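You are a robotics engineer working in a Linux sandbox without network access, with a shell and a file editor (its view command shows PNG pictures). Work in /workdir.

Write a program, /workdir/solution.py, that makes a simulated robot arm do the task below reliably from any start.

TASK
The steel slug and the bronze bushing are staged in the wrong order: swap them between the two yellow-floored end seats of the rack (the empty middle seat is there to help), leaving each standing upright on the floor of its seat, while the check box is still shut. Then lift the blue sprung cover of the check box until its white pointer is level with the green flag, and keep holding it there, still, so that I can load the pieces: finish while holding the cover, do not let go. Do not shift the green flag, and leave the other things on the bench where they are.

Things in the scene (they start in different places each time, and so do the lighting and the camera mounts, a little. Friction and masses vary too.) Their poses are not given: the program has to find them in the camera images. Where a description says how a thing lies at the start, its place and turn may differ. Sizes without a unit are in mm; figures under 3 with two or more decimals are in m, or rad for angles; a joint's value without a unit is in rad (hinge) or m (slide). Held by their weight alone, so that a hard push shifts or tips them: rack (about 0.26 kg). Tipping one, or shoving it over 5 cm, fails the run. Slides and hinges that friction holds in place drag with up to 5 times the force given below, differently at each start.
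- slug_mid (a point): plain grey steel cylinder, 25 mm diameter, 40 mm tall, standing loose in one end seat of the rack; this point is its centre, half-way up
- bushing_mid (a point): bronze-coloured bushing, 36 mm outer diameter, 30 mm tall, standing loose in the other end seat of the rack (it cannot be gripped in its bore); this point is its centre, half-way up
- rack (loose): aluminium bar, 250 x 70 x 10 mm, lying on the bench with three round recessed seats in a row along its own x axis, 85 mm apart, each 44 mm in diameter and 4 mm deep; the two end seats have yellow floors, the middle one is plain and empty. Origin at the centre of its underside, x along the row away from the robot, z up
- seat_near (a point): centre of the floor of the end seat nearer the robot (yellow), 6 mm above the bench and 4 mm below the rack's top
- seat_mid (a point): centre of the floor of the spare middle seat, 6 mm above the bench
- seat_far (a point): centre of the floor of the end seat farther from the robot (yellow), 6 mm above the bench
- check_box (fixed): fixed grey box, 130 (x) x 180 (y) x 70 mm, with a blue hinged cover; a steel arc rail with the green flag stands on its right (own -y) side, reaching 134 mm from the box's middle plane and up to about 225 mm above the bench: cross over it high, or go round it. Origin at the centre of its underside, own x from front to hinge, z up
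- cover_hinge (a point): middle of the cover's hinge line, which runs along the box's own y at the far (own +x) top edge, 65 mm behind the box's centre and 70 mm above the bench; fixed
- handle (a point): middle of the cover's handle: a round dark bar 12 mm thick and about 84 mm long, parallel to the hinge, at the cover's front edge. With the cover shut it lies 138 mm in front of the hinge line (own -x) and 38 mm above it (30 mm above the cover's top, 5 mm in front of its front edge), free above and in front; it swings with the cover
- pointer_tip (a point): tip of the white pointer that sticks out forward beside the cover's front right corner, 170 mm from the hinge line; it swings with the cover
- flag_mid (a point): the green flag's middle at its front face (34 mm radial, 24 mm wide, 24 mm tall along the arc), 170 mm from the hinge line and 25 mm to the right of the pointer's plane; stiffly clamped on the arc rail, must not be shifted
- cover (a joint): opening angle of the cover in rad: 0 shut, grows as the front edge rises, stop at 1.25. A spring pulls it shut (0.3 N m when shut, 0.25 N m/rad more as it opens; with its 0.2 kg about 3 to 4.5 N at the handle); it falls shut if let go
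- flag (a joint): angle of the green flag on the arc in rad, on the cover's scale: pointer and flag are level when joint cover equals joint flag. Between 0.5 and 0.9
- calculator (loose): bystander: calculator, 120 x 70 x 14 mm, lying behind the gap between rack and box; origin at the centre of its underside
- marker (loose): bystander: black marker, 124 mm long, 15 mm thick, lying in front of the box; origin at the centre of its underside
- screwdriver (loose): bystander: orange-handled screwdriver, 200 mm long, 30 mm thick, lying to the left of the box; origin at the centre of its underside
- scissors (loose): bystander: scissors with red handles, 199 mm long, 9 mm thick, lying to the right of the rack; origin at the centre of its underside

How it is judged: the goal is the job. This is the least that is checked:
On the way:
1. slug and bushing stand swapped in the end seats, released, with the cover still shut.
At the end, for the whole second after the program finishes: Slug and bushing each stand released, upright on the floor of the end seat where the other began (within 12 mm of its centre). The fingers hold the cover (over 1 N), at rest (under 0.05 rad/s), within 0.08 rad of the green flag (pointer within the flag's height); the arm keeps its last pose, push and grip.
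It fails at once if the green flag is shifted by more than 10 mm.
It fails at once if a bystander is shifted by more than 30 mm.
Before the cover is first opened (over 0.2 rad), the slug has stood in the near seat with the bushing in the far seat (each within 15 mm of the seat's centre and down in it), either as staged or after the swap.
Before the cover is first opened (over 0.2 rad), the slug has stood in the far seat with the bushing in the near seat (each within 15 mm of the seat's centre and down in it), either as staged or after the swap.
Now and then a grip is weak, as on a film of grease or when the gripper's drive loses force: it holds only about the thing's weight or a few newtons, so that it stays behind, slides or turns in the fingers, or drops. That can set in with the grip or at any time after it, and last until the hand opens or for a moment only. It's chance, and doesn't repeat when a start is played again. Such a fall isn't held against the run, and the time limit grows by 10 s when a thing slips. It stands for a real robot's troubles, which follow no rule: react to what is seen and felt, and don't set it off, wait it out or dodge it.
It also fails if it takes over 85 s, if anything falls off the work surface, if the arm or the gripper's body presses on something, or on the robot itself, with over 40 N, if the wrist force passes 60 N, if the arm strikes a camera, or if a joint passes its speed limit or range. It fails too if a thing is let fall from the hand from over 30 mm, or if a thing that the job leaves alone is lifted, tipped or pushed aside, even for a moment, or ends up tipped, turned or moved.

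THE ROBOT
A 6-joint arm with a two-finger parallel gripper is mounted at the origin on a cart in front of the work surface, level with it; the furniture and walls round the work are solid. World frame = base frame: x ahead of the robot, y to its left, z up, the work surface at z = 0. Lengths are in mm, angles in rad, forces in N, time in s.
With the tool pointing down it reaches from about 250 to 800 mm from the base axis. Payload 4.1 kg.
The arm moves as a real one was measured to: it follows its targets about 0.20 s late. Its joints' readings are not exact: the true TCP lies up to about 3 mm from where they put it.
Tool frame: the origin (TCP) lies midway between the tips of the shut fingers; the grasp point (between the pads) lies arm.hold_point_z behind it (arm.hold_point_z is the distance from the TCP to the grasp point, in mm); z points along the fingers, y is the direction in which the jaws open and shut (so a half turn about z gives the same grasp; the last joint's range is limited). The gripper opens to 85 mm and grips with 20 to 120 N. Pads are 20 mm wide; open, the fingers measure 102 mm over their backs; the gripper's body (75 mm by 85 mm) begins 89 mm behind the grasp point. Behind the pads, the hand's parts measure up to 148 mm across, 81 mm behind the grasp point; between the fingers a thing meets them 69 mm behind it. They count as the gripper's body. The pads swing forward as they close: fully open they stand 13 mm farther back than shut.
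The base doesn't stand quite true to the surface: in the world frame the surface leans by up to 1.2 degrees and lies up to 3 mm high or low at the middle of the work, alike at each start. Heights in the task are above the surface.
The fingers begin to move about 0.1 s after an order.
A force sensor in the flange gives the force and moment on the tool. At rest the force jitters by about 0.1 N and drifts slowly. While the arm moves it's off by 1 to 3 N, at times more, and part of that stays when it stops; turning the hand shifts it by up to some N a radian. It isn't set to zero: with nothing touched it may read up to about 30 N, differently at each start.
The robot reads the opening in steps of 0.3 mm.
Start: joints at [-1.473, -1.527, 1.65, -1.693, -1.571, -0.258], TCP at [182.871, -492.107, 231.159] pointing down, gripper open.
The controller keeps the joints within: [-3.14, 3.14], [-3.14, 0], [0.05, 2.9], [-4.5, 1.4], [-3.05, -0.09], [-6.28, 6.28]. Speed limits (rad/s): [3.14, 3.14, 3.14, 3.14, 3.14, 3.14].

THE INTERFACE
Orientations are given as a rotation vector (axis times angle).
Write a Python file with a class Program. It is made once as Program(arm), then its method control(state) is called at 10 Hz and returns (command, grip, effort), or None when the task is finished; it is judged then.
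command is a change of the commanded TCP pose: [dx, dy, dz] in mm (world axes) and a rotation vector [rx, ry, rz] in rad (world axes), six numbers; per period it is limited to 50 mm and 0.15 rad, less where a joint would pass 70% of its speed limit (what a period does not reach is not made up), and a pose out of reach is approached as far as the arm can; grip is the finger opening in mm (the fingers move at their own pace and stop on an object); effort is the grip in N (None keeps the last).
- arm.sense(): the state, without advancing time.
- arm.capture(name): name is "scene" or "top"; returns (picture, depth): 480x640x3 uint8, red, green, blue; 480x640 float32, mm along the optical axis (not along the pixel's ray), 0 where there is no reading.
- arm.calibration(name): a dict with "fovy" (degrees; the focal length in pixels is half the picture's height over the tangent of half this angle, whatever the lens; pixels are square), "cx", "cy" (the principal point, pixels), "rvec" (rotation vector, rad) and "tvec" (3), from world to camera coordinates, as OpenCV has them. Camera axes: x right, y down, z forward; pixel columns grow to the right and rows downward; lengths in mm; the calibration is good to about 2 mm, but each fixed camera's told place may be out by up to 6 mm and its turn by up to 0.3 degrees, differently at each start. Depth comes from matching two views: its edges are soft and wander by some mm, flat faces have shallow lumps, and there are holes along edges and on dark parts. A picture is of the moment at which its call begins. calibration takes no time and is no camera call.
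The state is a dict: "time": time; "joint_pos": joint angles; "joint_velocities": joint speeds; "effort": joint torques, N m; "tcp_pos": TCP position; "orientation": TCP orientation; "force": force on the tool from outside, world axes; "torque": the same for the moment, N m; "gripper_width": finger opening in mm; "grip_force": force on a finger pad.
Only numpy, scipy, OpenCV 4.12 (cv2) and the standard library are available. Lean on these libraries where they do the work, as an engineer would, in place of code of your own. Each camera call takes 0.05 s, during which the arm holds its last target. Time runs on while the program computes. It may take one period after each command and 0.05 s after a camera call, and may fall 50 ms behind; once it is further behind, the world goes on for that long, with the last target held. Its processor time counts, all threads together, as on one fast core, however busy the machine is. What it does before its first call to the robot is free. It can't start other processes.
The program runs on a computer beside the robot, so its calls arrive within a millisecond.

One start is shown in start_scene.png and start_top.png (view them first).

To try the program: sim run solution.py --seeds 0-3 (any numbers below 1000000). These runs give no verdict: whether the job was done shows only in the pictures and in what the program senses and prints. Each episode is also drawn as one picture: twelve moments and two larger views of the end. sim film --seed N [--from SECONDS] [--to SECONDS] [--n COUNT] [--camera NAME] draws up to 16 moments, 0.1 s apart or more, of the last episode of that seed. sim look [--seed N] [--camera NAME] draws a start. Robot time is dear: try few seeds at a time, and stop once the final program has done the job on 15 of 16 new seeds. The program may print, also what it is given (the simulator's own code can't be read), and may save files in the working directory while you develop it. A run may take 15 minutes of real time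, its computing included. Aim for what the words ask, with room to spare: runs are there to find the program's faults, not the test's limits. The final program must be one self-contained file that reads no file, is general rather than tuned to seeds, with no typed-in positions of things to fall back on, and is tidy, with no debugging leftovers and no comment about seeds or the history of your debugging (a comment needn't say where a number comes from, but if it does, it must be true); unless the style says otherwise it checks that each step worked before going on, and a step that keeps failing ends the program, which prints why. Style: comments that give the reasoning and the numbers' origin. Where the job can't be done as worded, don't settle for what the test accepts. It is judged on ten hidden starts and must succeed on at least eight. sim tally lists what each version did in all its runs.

View /workdir/start_scene.png

View /workdir/start_top.png

```bash
cd /workdir; ls -la; sim --help; sim run --help; sim film --help; sim look --help; nproc; python3 -c "import matplotlib; print(matplotlib.__version__)"
```

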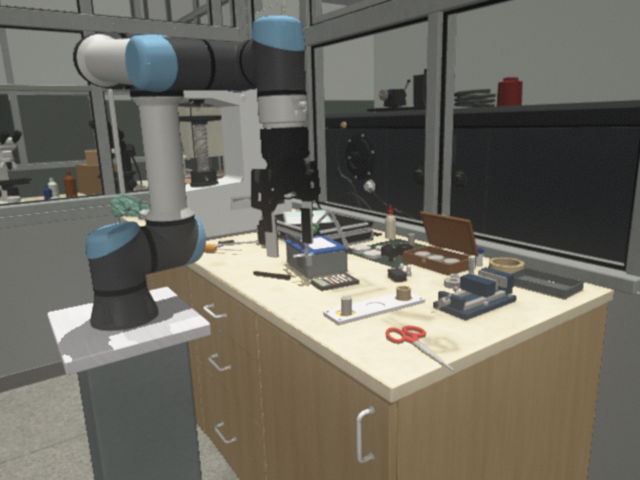

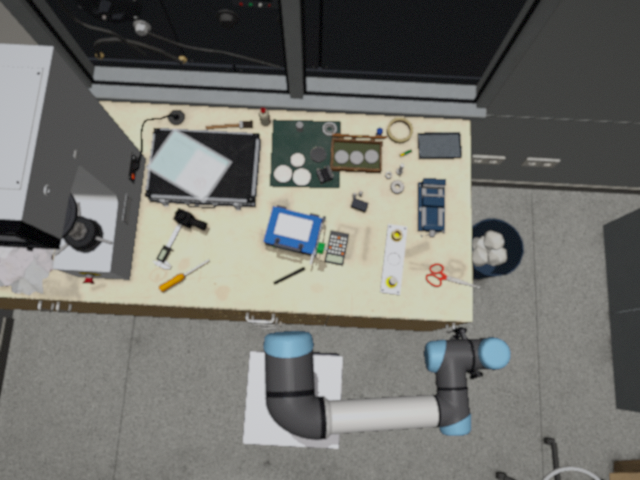

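```text
total 812
drwxr-xr-x  3 agent agent   4096 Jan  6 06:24 .
drwxr-xr-x 23 root  root    4096 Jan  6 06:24 ..
drwxr-xr-x  2 agent agent   4096 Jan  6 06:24 pics
-rw-r--r--  1 agent agent 421897 Jan  1  1970 start_scene.png
-rw-r--r--  1 agent agent 392124 Jan  1  1970 start_top.png
usage: sim [-h] {run,look,film,tally} ...

positional arguments:
  {run,look,film,tally}

options:
  -h, --help            show this help message and exit
usage: sim run [-h] [--seeds SEEDS] [--film] program

positional arguments:
  program

options:
  -h, --help     show this help message and exit
  --seeds SEEDS
  --film
usage: sim film [-h] [--seed SEED] [--from START] [--to STOP] [--n N]
                [--camera CAMERA]

options:
  -h, --help       show this help message and exit
  --seed SEED
  --from START
  --to STOP
  --n N
  --camera CAMERA
usage: sim look [-h] [--seed SEED] [--camera CAMERA]

options:
  -h, --help       show this help message and exit
  --seed SEED
  --camera CAMERA
4
Traceback (most recent call last):
  File "<string>", line 1, in <module>
    import matplotlib; print(matplotlib.__version__)
    ^^^^^^^^^^^^^^^^^
ModuleNotFoundError: No module named 'matplotlib'
```

```bash
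cd /workdir; mkdir -p data; cat > dump.py <<'E'
import numpy as np, pickle, time, os
class Program:
    def __init__(s, arm):
        s.arm=arm
    def control(s, st):
        a=s.arm; d={'st':st,'hold':a.hold_point_z}
        for n in ('top','scene'):
            d[n]=[a.capture(n) for _ in range(4)]; d[n+'_cal']=a.calibration(n)
        k=len(os.listdir('data'))
        pickle.dump(d,open(f'data/d{k}.pkl','wb'))
        print(k,st,a.hold_point_z,d['top_cal'],d['scene_cal'],[x for x in dir(a) if x[0]!='_'])
        return None
E
sim run dump.py --seeds 0-7; ls pics data
```

```text
seed 0: ran (1.7 s)
  peaks (forces smoothed over 0.04 s; joint_speed as a share of its limit): {'wrist_N': 0.03, 'joint_speed': 0.0}
  printed:
    1 {'time': 0.0, 'joint_pos': array([-1.47312 , -1.527108,  1.64964 , -1.693188, -1.5708  , -0.258156]), 'joint_velocities': array([ 0.0009563 , -0.00089019, -0.00225361, -0.00123894, -0.00206309,
           -0.00015645]), 'effort': array([ 3.93116683e-01, -2.47111646e+01, -2.29704050e+01, -2.53856837e+00,
            2.35620843e-02,  6.55961466e-03]), 'tcp_pos': array([ 182.85983522, -492.09214355,  231.14200248]), 'orientation': array([-2.57943792e+00,  1.79316702e+00,  1.47258214e-04]), 'force': array([  7.09580266,  13.72345959, -22.99223712]), 'torque': array([ 0.45028653, -0.02407431,  0.12519982]), 'grip_force': 0.0, 'gripper_width': 85.425} 18.8 {'fovy': 49.2894879738288, 'cx': 316.8391122034108, 'cy': 239.18261984091376, 'rvec': array([ 2.11342411, -2.11927835,  0.2075048 ]), 'tvec': array([ -36.83300431,  555.80653348, 1778.82658615])} {'fovy': 53.31643456250248, 'cx': 321.2805409406247, 'cy': 234.23460859641412, 'rvec': array([ 1.73198765, -0.56957617,  0.37893362]), 'tvec': array([-458.62101491,  210.65578923, 1144.33266883])} ['Unreachable', 'calibration', 'capture', 'hold_point_z', 'sense']
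seed 1: ran (1.7 s)
  peaks (forces smoothed over 0.04 s; joint_speed as a share of its limit): {'wrist_N': 0.03, 'joint_speed': 0.0}
  printed:
    0 {'time': 0.0, 'joint_pos': array([-1.473096, -1.527084,  1.649604, -1.693212, -1.570788, -0.258084]), 'joint_velocities': array([-0.00078623,  0.00033817, -0.00188196, -0.00029508,  0.00278582,
            0.00204222]), 'effort': array([ 3.96653197e-01, -2.47325498e+01, -2.29623334e+01, -2.53614646e+00,
            4.15833684e-02,  1.52231047e-02]), 'tcp_pos': array([ 182.87746359, -492.10916188,  231.14982426]), 'orientation': array([-2.57941101e+00,  1.79324013e+00,  9.62605357e-05]), 'force': array([  2.06722405, -13.02213759,  -5.92721784]), 'torque': array([ 0.03717844, -0.00050209,  0.02259358]), 'grip_force': 0.0, 'gripper_width': 85.425} 18.8 {'fovy': 49.2894879738288, 'cx': 316.8391122034108, 'cy': 239.18261984091376, 'rvec': array([ 2.10636855, -2.14729933,  0.18994568]), 'tvec': array([ -43.6313191 ,  522.664092  , 1784.26043283])} {'fovy': 53.31643456250248, 'cx': 321.2805409406247, 'cy': 234.23460859641412, 'rvec': array([ 1.74439108, -0.55279558,  0.40413681]), 'tvec': array([-475.85024049,  201.46061806, 1118.59636223])} ['Unreachable', 'calibration', 'capture', 'hold_point_z', 'sense']
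seed 2: ran (1.7 s)
  peaks (forces smoothed over 0.04 s; joint_speed as a share of its limit): {'wrist_N': 0.03, 'joint_speed': 0.0}
  printed:
    3 {'time': 0.0, 'joint_pos': array([-1.47306 , -1.527084,  1.649616, -1.6932  , -1.570824, -0.258072]), 'joint_velocities': array([-0.00110046, -0.00123509,  0.00187223,  0.00071896,  0.00156484,
           -0.0020093 ]), 'effort': array([ 3.93175269e-01, -2.47469252e+01, -2.29710423e+01, -2.53889348e+00,
            2.50418735e-02, -1.17111350e-02]), 'tcp_pos': array([ 182.88334679, -492.09572005,  231.1427565 ]), 'orientation': array([-2.57943668e+00,  1.79321207e+00,  1.63758764e-04]), 'force': array([ -0.52977197,  -5.01226367, -19.71512612]), 'torque': array([ 0.11756467, -0.29512068,  0.07270489]), 'grip_force': 0.0, 'gripper_width': 85.425} 18.8 {'fovy': 49.2894879738288, 'cx': 316.8391122034108, 'cy': 239.18261984091376, 'rvec': array([ 2.086668  , -2.14364644,  0.19692784]), 'tvec': array([ -34.47881828,  542.45017793, 1807.64208652])} {'fovy': 53.31643456250248, 'cx': 321.2805409406247, 'cy': 234.23460859641412, 'rvec': array([ 1.75166811, -0.54525615,  0.40681256]), 'tvec': array([-467.92202305,  192.03867322, 1148.4044794 ])} ['Unreachable', 'calibration', 'capture', 'hold_point_z', 'sense']
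seed 3: ran (1.7 s)
  peaks (forces smoothed over 0.04 s; joint_speed as a share of its limit): {'wrist_N': 0.03, 'joint_speed': 0.0}
  printed:
    2 {'time': 0.0, 'joint_pos': array([-1.473084, -1.527096,  1.649592, -1.6932  , -1.570764, -0.258096]), 'joint_velocities': array([-0.00151544,  0.00115299,  0.00054559,  0.00122056, -0.0004598 ,
           -0.00141755]), 'effort': array([ 3.79525768e-01, -2.47710774e+01, -2.29747163e+01, -2.52059717e+00,
            3.27375841e-02, -2.30241912e-03]), 'tcp_pos': array([ 182.89071448, -492.10600308,  231.16058437]), 'orientation': array([-2.57942726e+00,  1.79320552e+00,  5.53363784e-05]), 'force': array([ 6.45905295, -0.05337692,  0.54966451]), 'torque': array([-0.00965907, -0.08260444,  0.05601213]), 'grip_force': 0.0, 'gripper_width': 85.425} 18.8 {'fovy': 49.2894879738288, 'cx': 316.8391122034108, 'cy': 239.18261984091376, 'rvec': array([ 2.13396491, -2.11183872,  0.19212279]), 'tvec': array([ -57.34776747,  536.48753602, 1804.86142181])} {'fovy': 53.31643456250248, 'cx': 321.2805409406247, 'cy': 234.23460859641412, 'rvec': array([ 1.75718455, -0.5134227 ,  0.41395576]), 'tvec': array([-459.8445886 ,  193.12377934, 1139.81912396])} ['Unreachable', 'calibration', 'capture', 'hold_point_z', 'sense']
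seed 4: ran (1.7 s)
  peaks (forces smoothed over 0.04 s; joint_speed as a share of its limit): {'wrist_N': 0.03, 'joint_speed': 0.0}
  printed:
    5 {'time': 0.0, 'joint_pos': array([-1.473084, -1.527084,  1.649616, -1.693176, -1.570788, -0.258108]), 'joint_velocities': array([-0.00057917,  0.00049067, -0.00044691, -0.00131498, -0.00112504,
            0.00044295]), 'effort': array([ 3.90331162e-01, -2.47595787e+01, -2.29747894e+01, -2.53242623e+00,
            1.04571588e-02, -8.88798254e-03]), 'tcp_pos': array([ 182.88186799, -492.09165592,  231.14035743]), 'orientation': array([-2.57941327e+00,  1.79317284e+00,  1.45128830e-04]), 'force': array([-16.04404782,  -1.31696119,  -4.86741391]), 'torque': array([-0.07082614,  0.4388743 ,  0.12391836]), 'grip_force': 0.0, 'gripper_width': 85.425} 18.8 {'fovy': 49.2894879738288, 'cx': 316.8391122034108, 'cy': 239.18261984091376, 'rvec': array([ 2.04851518, -2.18098678,  0.20790562]), 'tvec': array([ -26.02985201,  559.92552176, 1769.95780634])} {'fovy': 53.31643456250248, 'cx': 321.2805409406247, 'cy': 234.23460859641412, 'rvec': array([ 1.76979285, -0.55407261,  0.40427329]), 'tvec': array([-471.64386071,  192.21988216, 1127.93752503])} ['Unreachable', 'calibration', 'capture', 'hold_point_z', 'sense']
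seed 5: ran (1.7 s)
  peaks (forces smoothed over 0.04 s; joint_speed as a share of its limit): {'wrist_N': 0.03, 'joint_speed': 0.0}
  printed:
    4 {'time': 0.0, 'joint_pos': array([-1.473084, -1.527108,  1.649604, -1.693236, -1.570788, -0.258132]), 'joint_velocities': array([ 0.00038095,  0.00255336, -0.00095867, -0.00243925,  0.00081461,
           -0.00019607]), 'effort': array([ 3.91944287e-01, -2.47894684e+01, -2.29911240e+01, -2.52490959e+00,
            6.08009555e-03,  7.62881325e-03]), 'tcp_pos': array([ 182.8839317 , -492.11270884,  231.16440617]), 'orientation': array([-2.57949482e+00,  1.79318361e+00,  4.73885948e-05]), 'force': array([  3.17587037, -16.15444703,  -3.14585476]), 'torque': array([-1.10462355, -0.12544352, -0.47691515]), 'grip_force': 0.0, 'gripper_width': 85.425} 18.8 {'fovy': 49.2894879738288, 'cx': 316.8391122034108, 'cy': 239.18261984091376, 'rvec': array([ 2.07804858, -2.14741275,  0.21140231]), 'tvec': array([ -36.22036183,  548.15743666, 1802.60771734])} {'fovy': 53.31643456250248, 'cx': 321.2805409406247, 'cy': 234.23460859641412, 'rvec': array([ 1.72390752, -0.56413278,  0.40477805]), 'tvec': array([-468.07252562,  224.35425774, 1109.20957631])} ['Unreachable', 'calibration', 'capture', 'hold_point_z', 'sense']
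seed 6: ran (1.7 s)
  peaks (forces smoothed over 0.04 s; joint_speed as a share of its limit): {'wrist_N': 0.03, 'joint_speed': 0.0}
  printed:
    6 {'time': 0.0, 'joint_pos': array([-1.47312 , -1.52712 ,  1.649604, -1.693212, -1.570824, -0.258072]), 'joint_velocities': array([-0.00166598,  0.00206651,  0.00045546, -0.00151394, -0.00076928,
            0.00063094]), 'effort': array([ 3.85259991e-01, -2.47613000e+01, -2.29721213e+01, -2.51714330e+00,
            4.06495153e-02,  7.32870279e-03]), 'tcp_pos': array([ 182.85435963, -492.11219193,  231.16809797]), 'orientation': array([-2.57942040e+00,  1.79331553e+00,  1.02667922e-04]), 'force': array([-7.19885782, 18.23541564,  2.03698756]), 'torque': array([ 0.5585946 ,  0.27627486, -0.53922052]), 'grip_force': 0.0, 'gripper_width': 85.425} 18.8 {'fovy': 49.2894879738288, 'cx': 316.8391122034108, 'cy': 239.18261984091376, 'rvec': array([ 2.17110896, -2.06728964,  0.20107452]), 'tvec': array([ -86.31952098,  529.96218354, 1808.46748794])} {'fovy': 53.31643456250248, 'cx': 321.2805409406247, 'cy': 234.23460859641412, 'rvec': array([ 1.74386731, -0.5650137 ,  0.38855312]), 'tvec': array([-463.91080536,  227.75887125, 1118.16717157])} ['Unreachable', 'calibration', 'capture', 'hold_point_z', 'sense']
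seed 7: ran (1.7 s)
  peaks (forces smoothed over 0.04 s; joint_speed as a share of its limit): {'wrist_N': 0.03, 'joint_speed': 0.0}
  printed:
    7 {'time': 0.0, 'joint_pos': array([-1.473108, -1.527084,  1.649604, -1.693248, -1.570788, -0.258132]), 'joint_velocities': array([-1.30859187e-03, -1.08398448e-05,  4.02964227e-04,  3.67297025e-05,
            2.12742198e-03, -1.61301487e-03]), 'effort': array([ 3.89907699e-01, -2.47429131e+01, -2.29853397e+01, -2.50159047e+00,
            1.25458065e-02, -2.26434802e-02]), 'tcp_pos': array([ 182.87264159, -492.12241066,  231.15342331]), 'orientation': array([-2.57946580e+00,  1.79320935e+00,  5.96050045e-05]), 'force': array([  3.82709758, -12.81207884,   1.42884895]), 'torque': array([-0.29867676, -0.10646089, -0.12875967]), 'grip_force': 0.0, 'gripper_width': 85.425} 18.8 {'fovy': 49.2894879738288, 'cx': 316.8391122034108, 'cy': 239.18261984091376, 'rvec': array([ 1.99051839, -2.25139548,  0.20514071]), 'tvec': array([  -7.02108775,  541.14296355, 1775.7612274 ])} {'fovy': 53.31643456250248, 'cx': 321.2805409406247, 'cy': 234.23460859641412, 'rvec': array([ 1.71616266, -0.57284218,  0.41264721]), 'tvec': array([-473.92230174,  221.74475956, 1130.66827524])} ['Unreachable', 'calibration', 'capture', 'hold_point_z', 'sense']
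8 run
data:
d0.pkl
d1.pkl
d2.pkl
d3.pkl
d4.pkl
d5.pkl
d6.pkl
d7.pkl

pics:
```

```bash
cd /workdir; mv data/d1.pkl data/s0.pkl; mv data/d0.pkl data/s1.pkl; mv data/d3.pkl data/s2.pkl; mv data/d2.pkl data/s3.pkl; mv data/d5.pkl data/s4.pkl; mv data/d4.pkl data/s5.pkl; mv data/d6.pkl data/s6.pkl; mv data/d7.pkl data/s7.pkl
cat > v.py <<'E'
import numpy as np, pickle, cv2
def cloud(dep,c):
    f=240/np.tan(np.radians(c['fovy'])/2); v,u=np.mgrid[:480,:640]
    P=np.dstack([(u-c['cx'])/f*dep,(v-c['cy'])/f*dep,dep]); R=cv2.Rodrigues(c['rvec'])[0]
    return (P-c['tvec'])@R
def load(i): return pickle.load(open(f'data/s{i}.pkl','rb'))
if __name__=='__main__':
  T=[];S=[]
  for i in range(8):
    d=load(i)
    T.append(cv2.resize(d['top'][0][0][170:320,240:470],None,fx=3.5,fy=3.5,interpolation=cv2.INTER_CUBIC))
    S.append(cv2.resize(d['scene'][0][0][190:340,240:470],None,fx=3.5,fy=3.5,interpolation=cv2.INTER_CUBIC))
    for n in('top','scene'):
        c=d[n+'_cal'];print(i,n,-cv2.Rodrigues(c['rvec'])[0].T@c['tvec'])
  g=lambda L:np.vstack([np.hstack(L[i:i+2]) for i in range(0,8,2)])[...,::-1]
  cv2.imwrite('pics/T.png',g(T));cv2.imwrite('pics/S.png',g(S))
E
python3 v.py
```

View /workdir/pics/T.png

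View /workdir/pics/S.png

```text
0 top [ 195.27772692  -42.17072415 1853.2646427 ]
0 scene [ -199.01958033 -1149.9485003    449.68434163]
1 top [ 194.96736465  -52.84446948 1848.74604151]
1 scene [ -182.79946408 -1131.57319969   452.11072015]
2 top [ 181.79687716  -60.47753126 1877.84537731]
2 scene [ -203.51840626 -1150.28079577   458.3634684 ]
3 top [ 196.94657249  -60.88407497 1872.46830993]
3 scene [ -193.88475    -1138.62036089   462.48659724]
4 top [ 197.09152306  -54.6249179  1845.29559399]
4 scene [ -187.1768101  -1127.85347969   473.86796149]
5 top [ 172.09262088  -54.55363027 1875.79079426]
5 scene [ -192.09273749 -1122.29340949   450.92182206]
6 top [ 179.88784092  -73.28023447 1876.4690252 ]
6 scene [ -180.80796626 -1122.17027057   474.79208663]
7 top [ 196.22434182  -43.90659405 1845.47586223]
7 scene [ -213.00574632 -1143.26924951   446.93154989]
```

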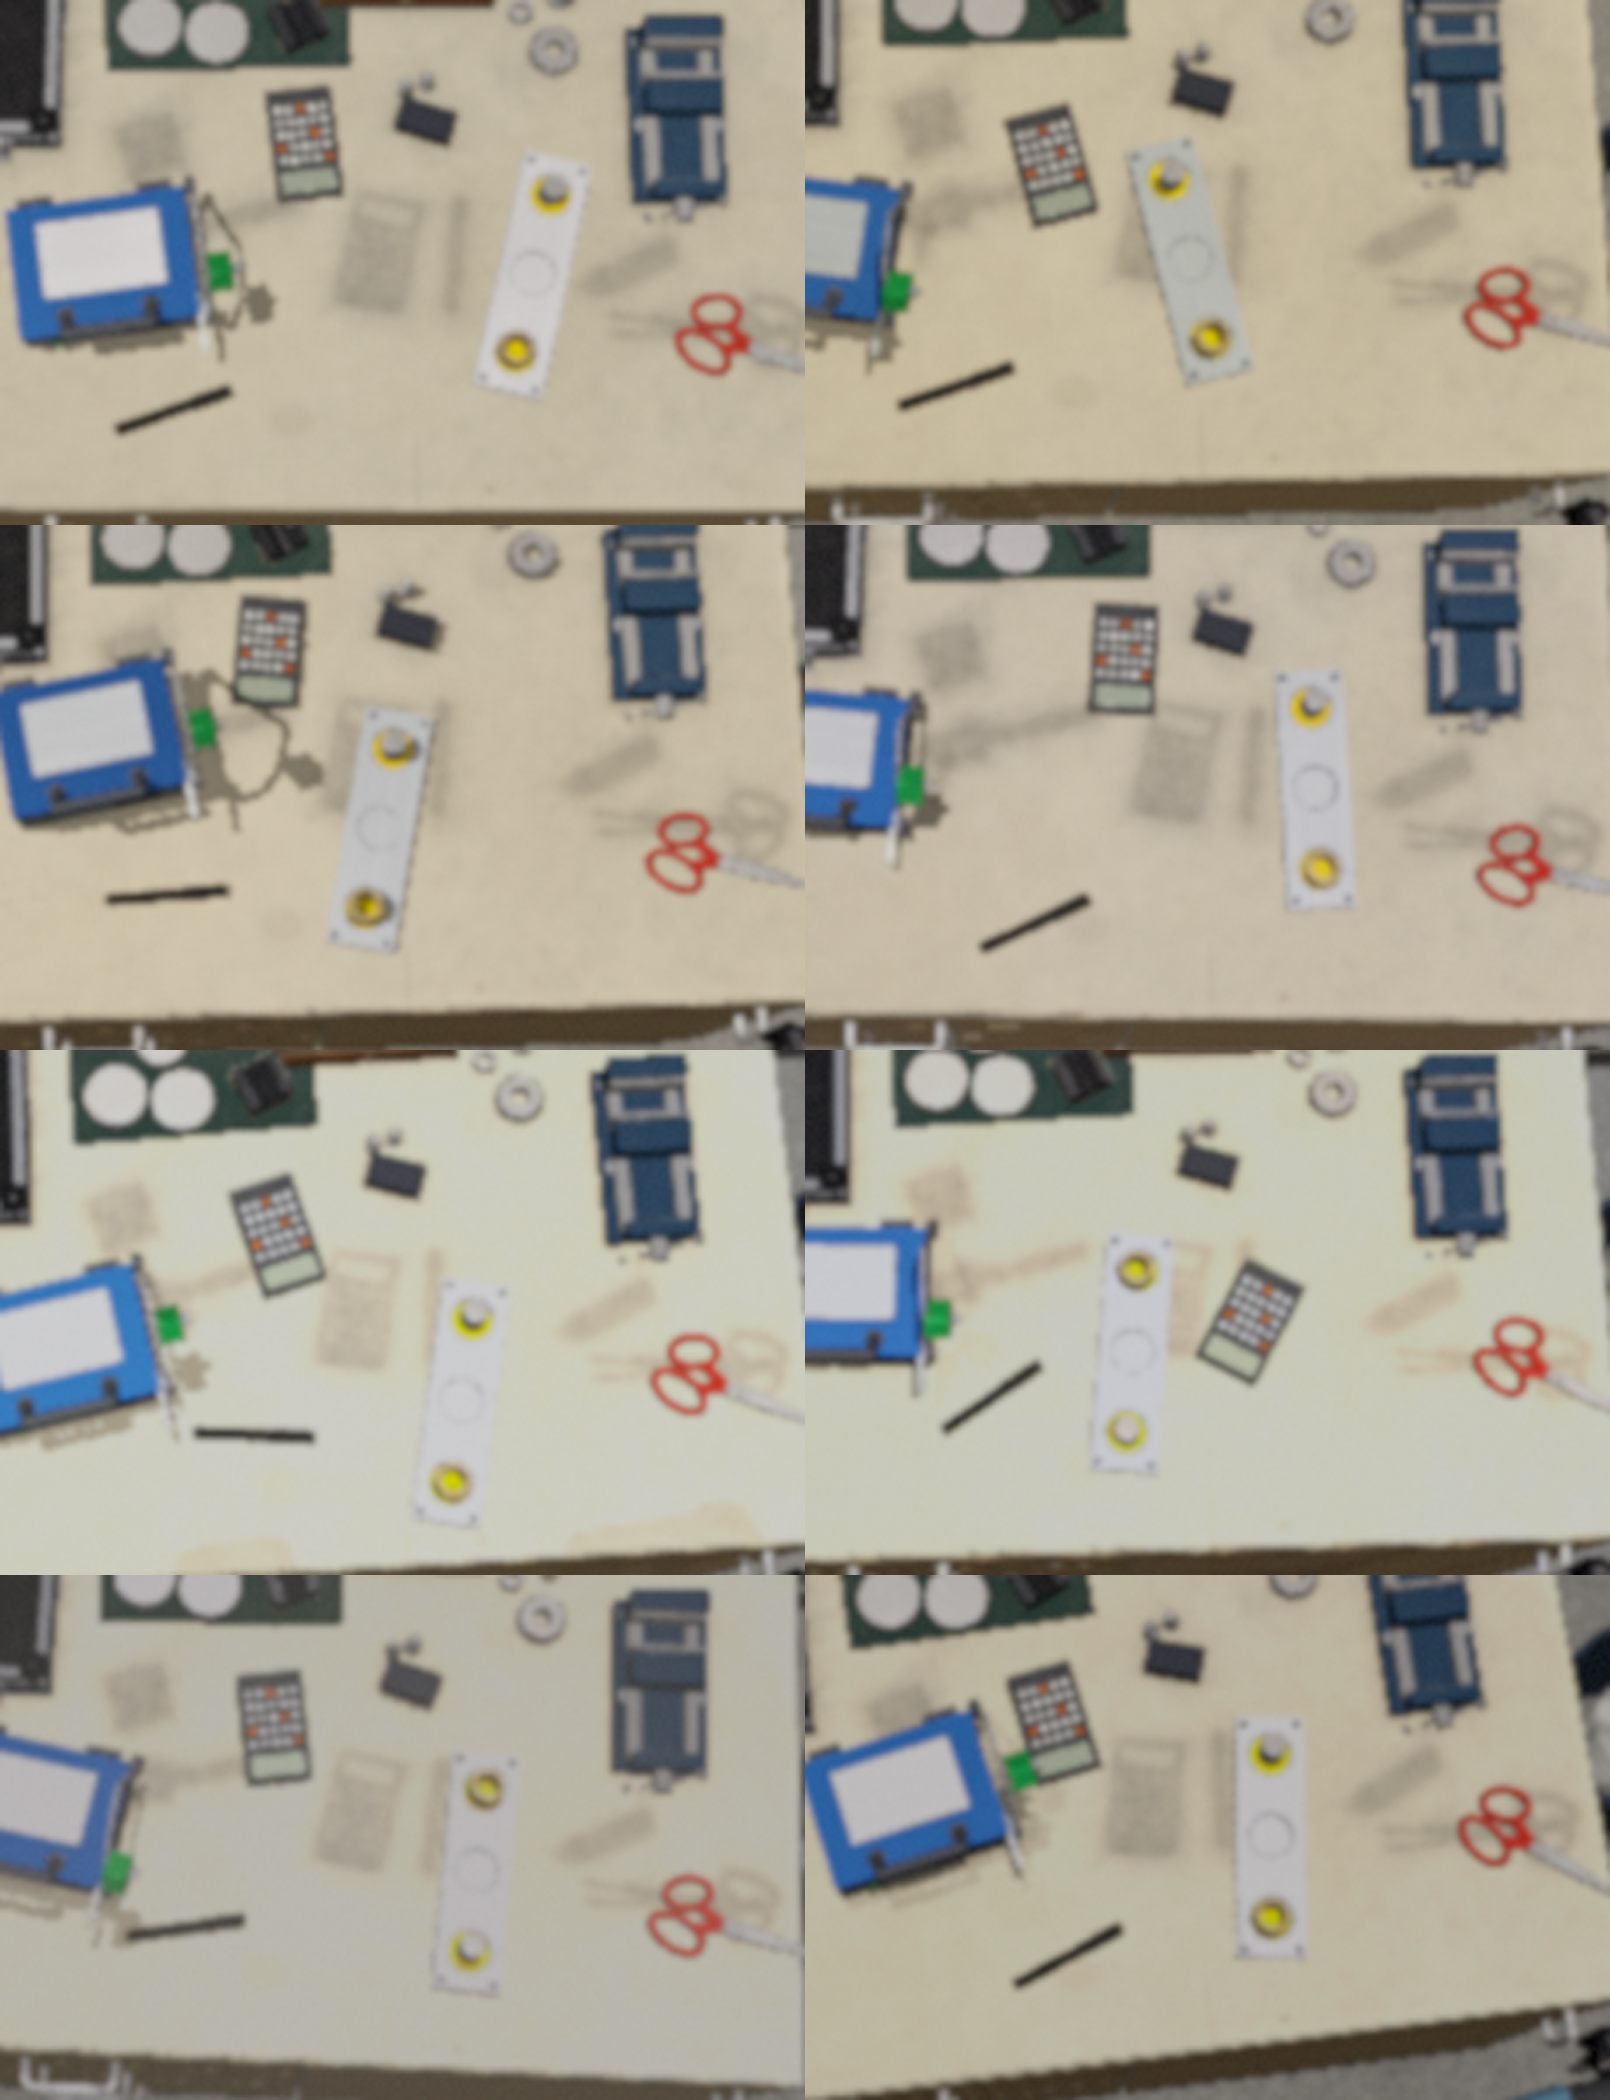

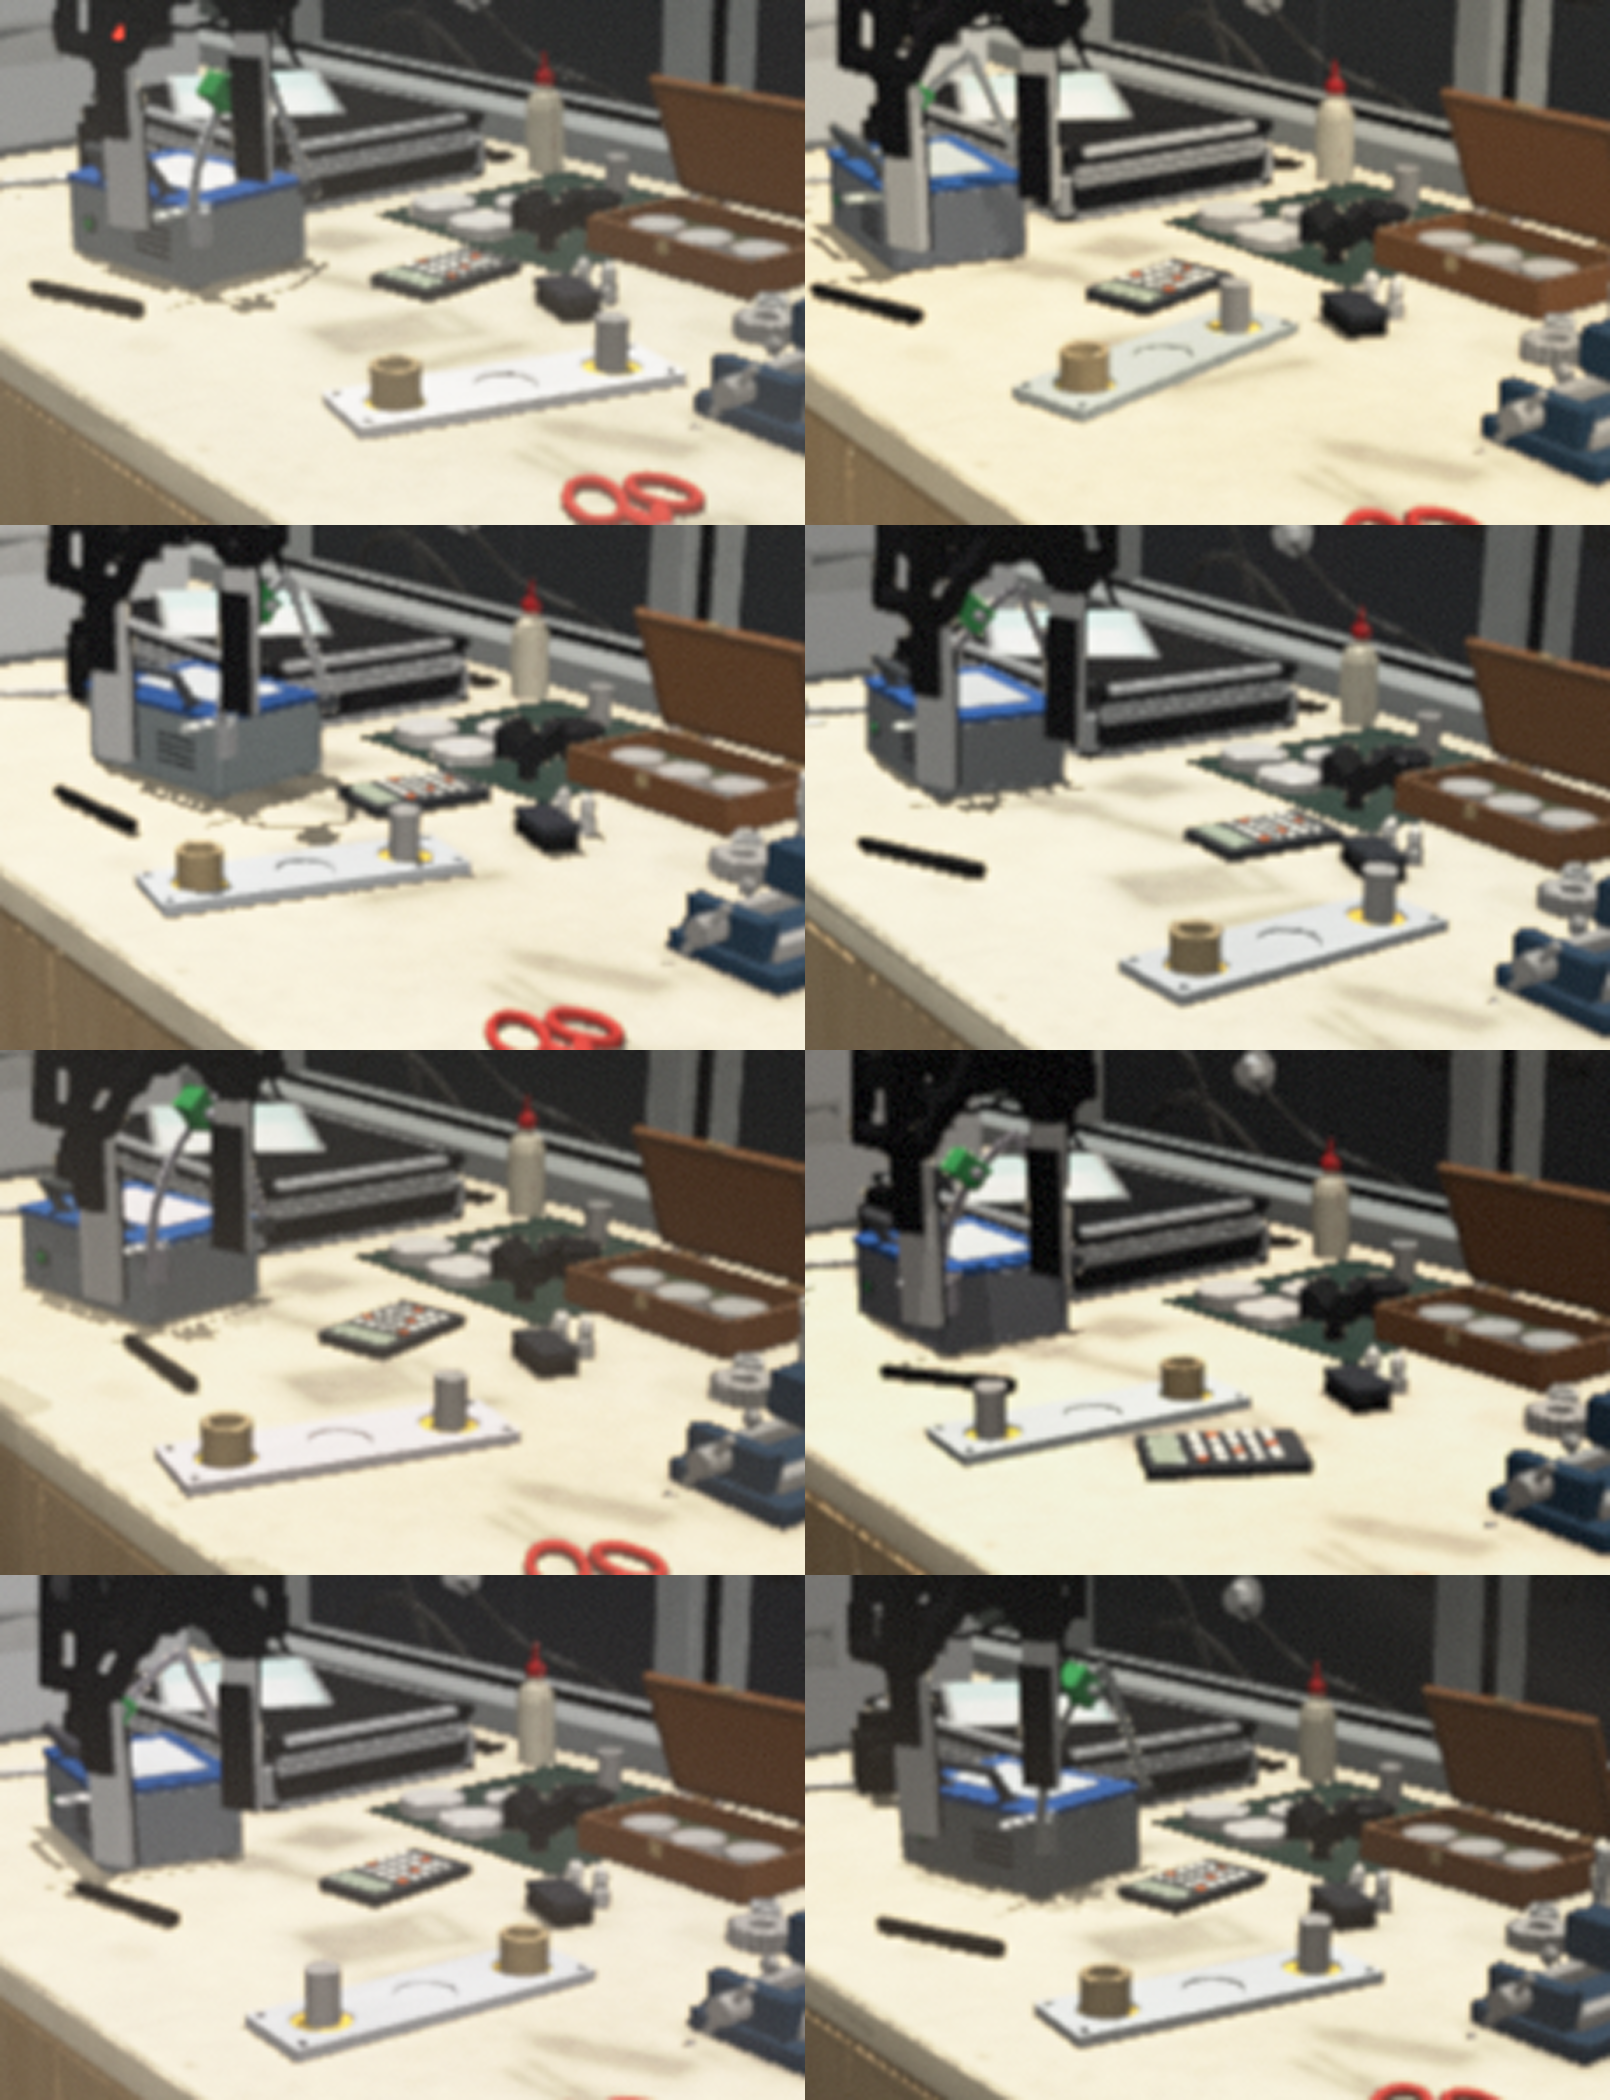

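```bash
cd /workdir; cat > v2.py <<'E'
from v import *
rows=[]
for i in (0,2,5):
    d=load(i);r=[]
    for n,sl in(('top',np.s_[170:320,220:450]),('scene',np.s_[190:340,240:470])):
        dep=d[n][0][1];P=cloud(dep,d[n+'_cal']);z=P[...,2]
        im=cv2.applyColorMap(np.clip((z+15)/75*255,0,255).astype('u1'),cv2.COLORMAP_TURBO);im[dep==0]=0
        r.append(cv2.resize(im[sl],None,fx=3.5,fy=3.5,interpolation=cv2.INTER_NEAREST))
        D=np.array([x[1] for x in d[n]]);ok=(D>0).all(0)
        m=ok&(P[...,0]>330)&(P[...,0]<750)&(P[...,1]>-550)&(P[...,1]<300)&(abs(z)<15)
        A=np.c_[P[m][:,:2]-[500,-150],np.ones(m.sum())];zz=z[m];k=np.ones(len(zz),bool)
        for _ in range(8):
            c=np.linalg.lstsq(A[k],zz[k],rcond=None)[0];e=zz-A@c;k=abs(e)<2*e[k].std()
        print(i,n,c,e[k].std(),'temporal',np.median(D.std(0)[m]), np.array([x[0] for x in d[n]]).astype(float).std(0).mean())
    rows.append(np.hstack(r))
cv2.imwrite('pics/D.png',np.vstack(rows))
for i in range(8):
  d=load(i)
  for n in('top','scene'):
        dep=d[n][0][1];P=cloud(dep,d[n+'_cal']);z=P[...,2]
        m=(dep>0)&(P[...,0]>330)&(P[...,0]<750)&(P[...,1]>-550)&(P[...,1]<300)&(abs(z)<15)
        A=np.c_[P[m][:,:2]-[500,-150],np.ones(m.sum())];zz=z[m];k=np.ones(len(zz),bool)
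        for _ in range(8):
            c=np.linalg.lstsq(A[k],zz[k],rcond=None)[0];e=zz-A@c;k=abs(e)<2*e[k].std()
        print(i,n,c.round(4))
E
python3 v2.py
```

View /workdir/pics/D.png

```text
0 top [-1.40164471e-02  1.41629855e-03  8.03515987e+00] 3.4696885310861205 temporal 3.794506 0.6923604814835853
0 scene [-0.02313045  0.00859111  5.9170176 ] 1.0966153383551456 temporal 2.297896 0.930729936588742
2 top [-1.40087790e-02  4.42826529e-03  6.82488708e+00] 3.7460857863176082 temporal 3.8392801 0.7279504827678084
2 scene [-0.01766194  0.00906937  2.25529385] 1.0866636448951168 temporal 2.261914 0.9327652450165945
5 top [-0.02448358  0.00227059  0.11917087] 4.287178714496977 temporal 3.9722333 0.7735901627676856
5 scene [-2.08710161e-02  2.12893475e-03 -2.20217349e+00] 1.0793863278890108 temporal 2.2290597 1.1044390725818167
0 top [-1.3900e-02  1.4000e-03  8.0299e+00]
0 scene [-0.0231  0.0086  5.9205]
1 top [-0.0181  0.0073 -1.1456]
1 scene [-0.0201  0.0072  0.553 ]
2 top [-1.3900e-02  4.5000e-03  6.8248e+00]
2 scene [-0.0177  0.0091  2.2555]
3 top [-2.290e-02 -1.700e-03  4.177e+00]
3 scene [-1.8400e-02  1.0000e-03 -2.0176e+00]
4 top [-1.3500e-02  3.5000e-03 -6.8751e+00]
4 scene [-0.0218  0.0027  0.6832]
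5 top [-0.0244  0.0023  0.1259]
5 scene [-2.0900e-02  2.1000e-03 -2.1998e+00]
6 top [-1.6200e-02 -3.0000e-04  6.3539e+00]
6 scene [-1.6100e-02  2.2000e-03  3.2833e+00]
7 top [-0.0118  0.0058  1.2954]
7 scene [-0.0203  0.0048 -1.7498]
```

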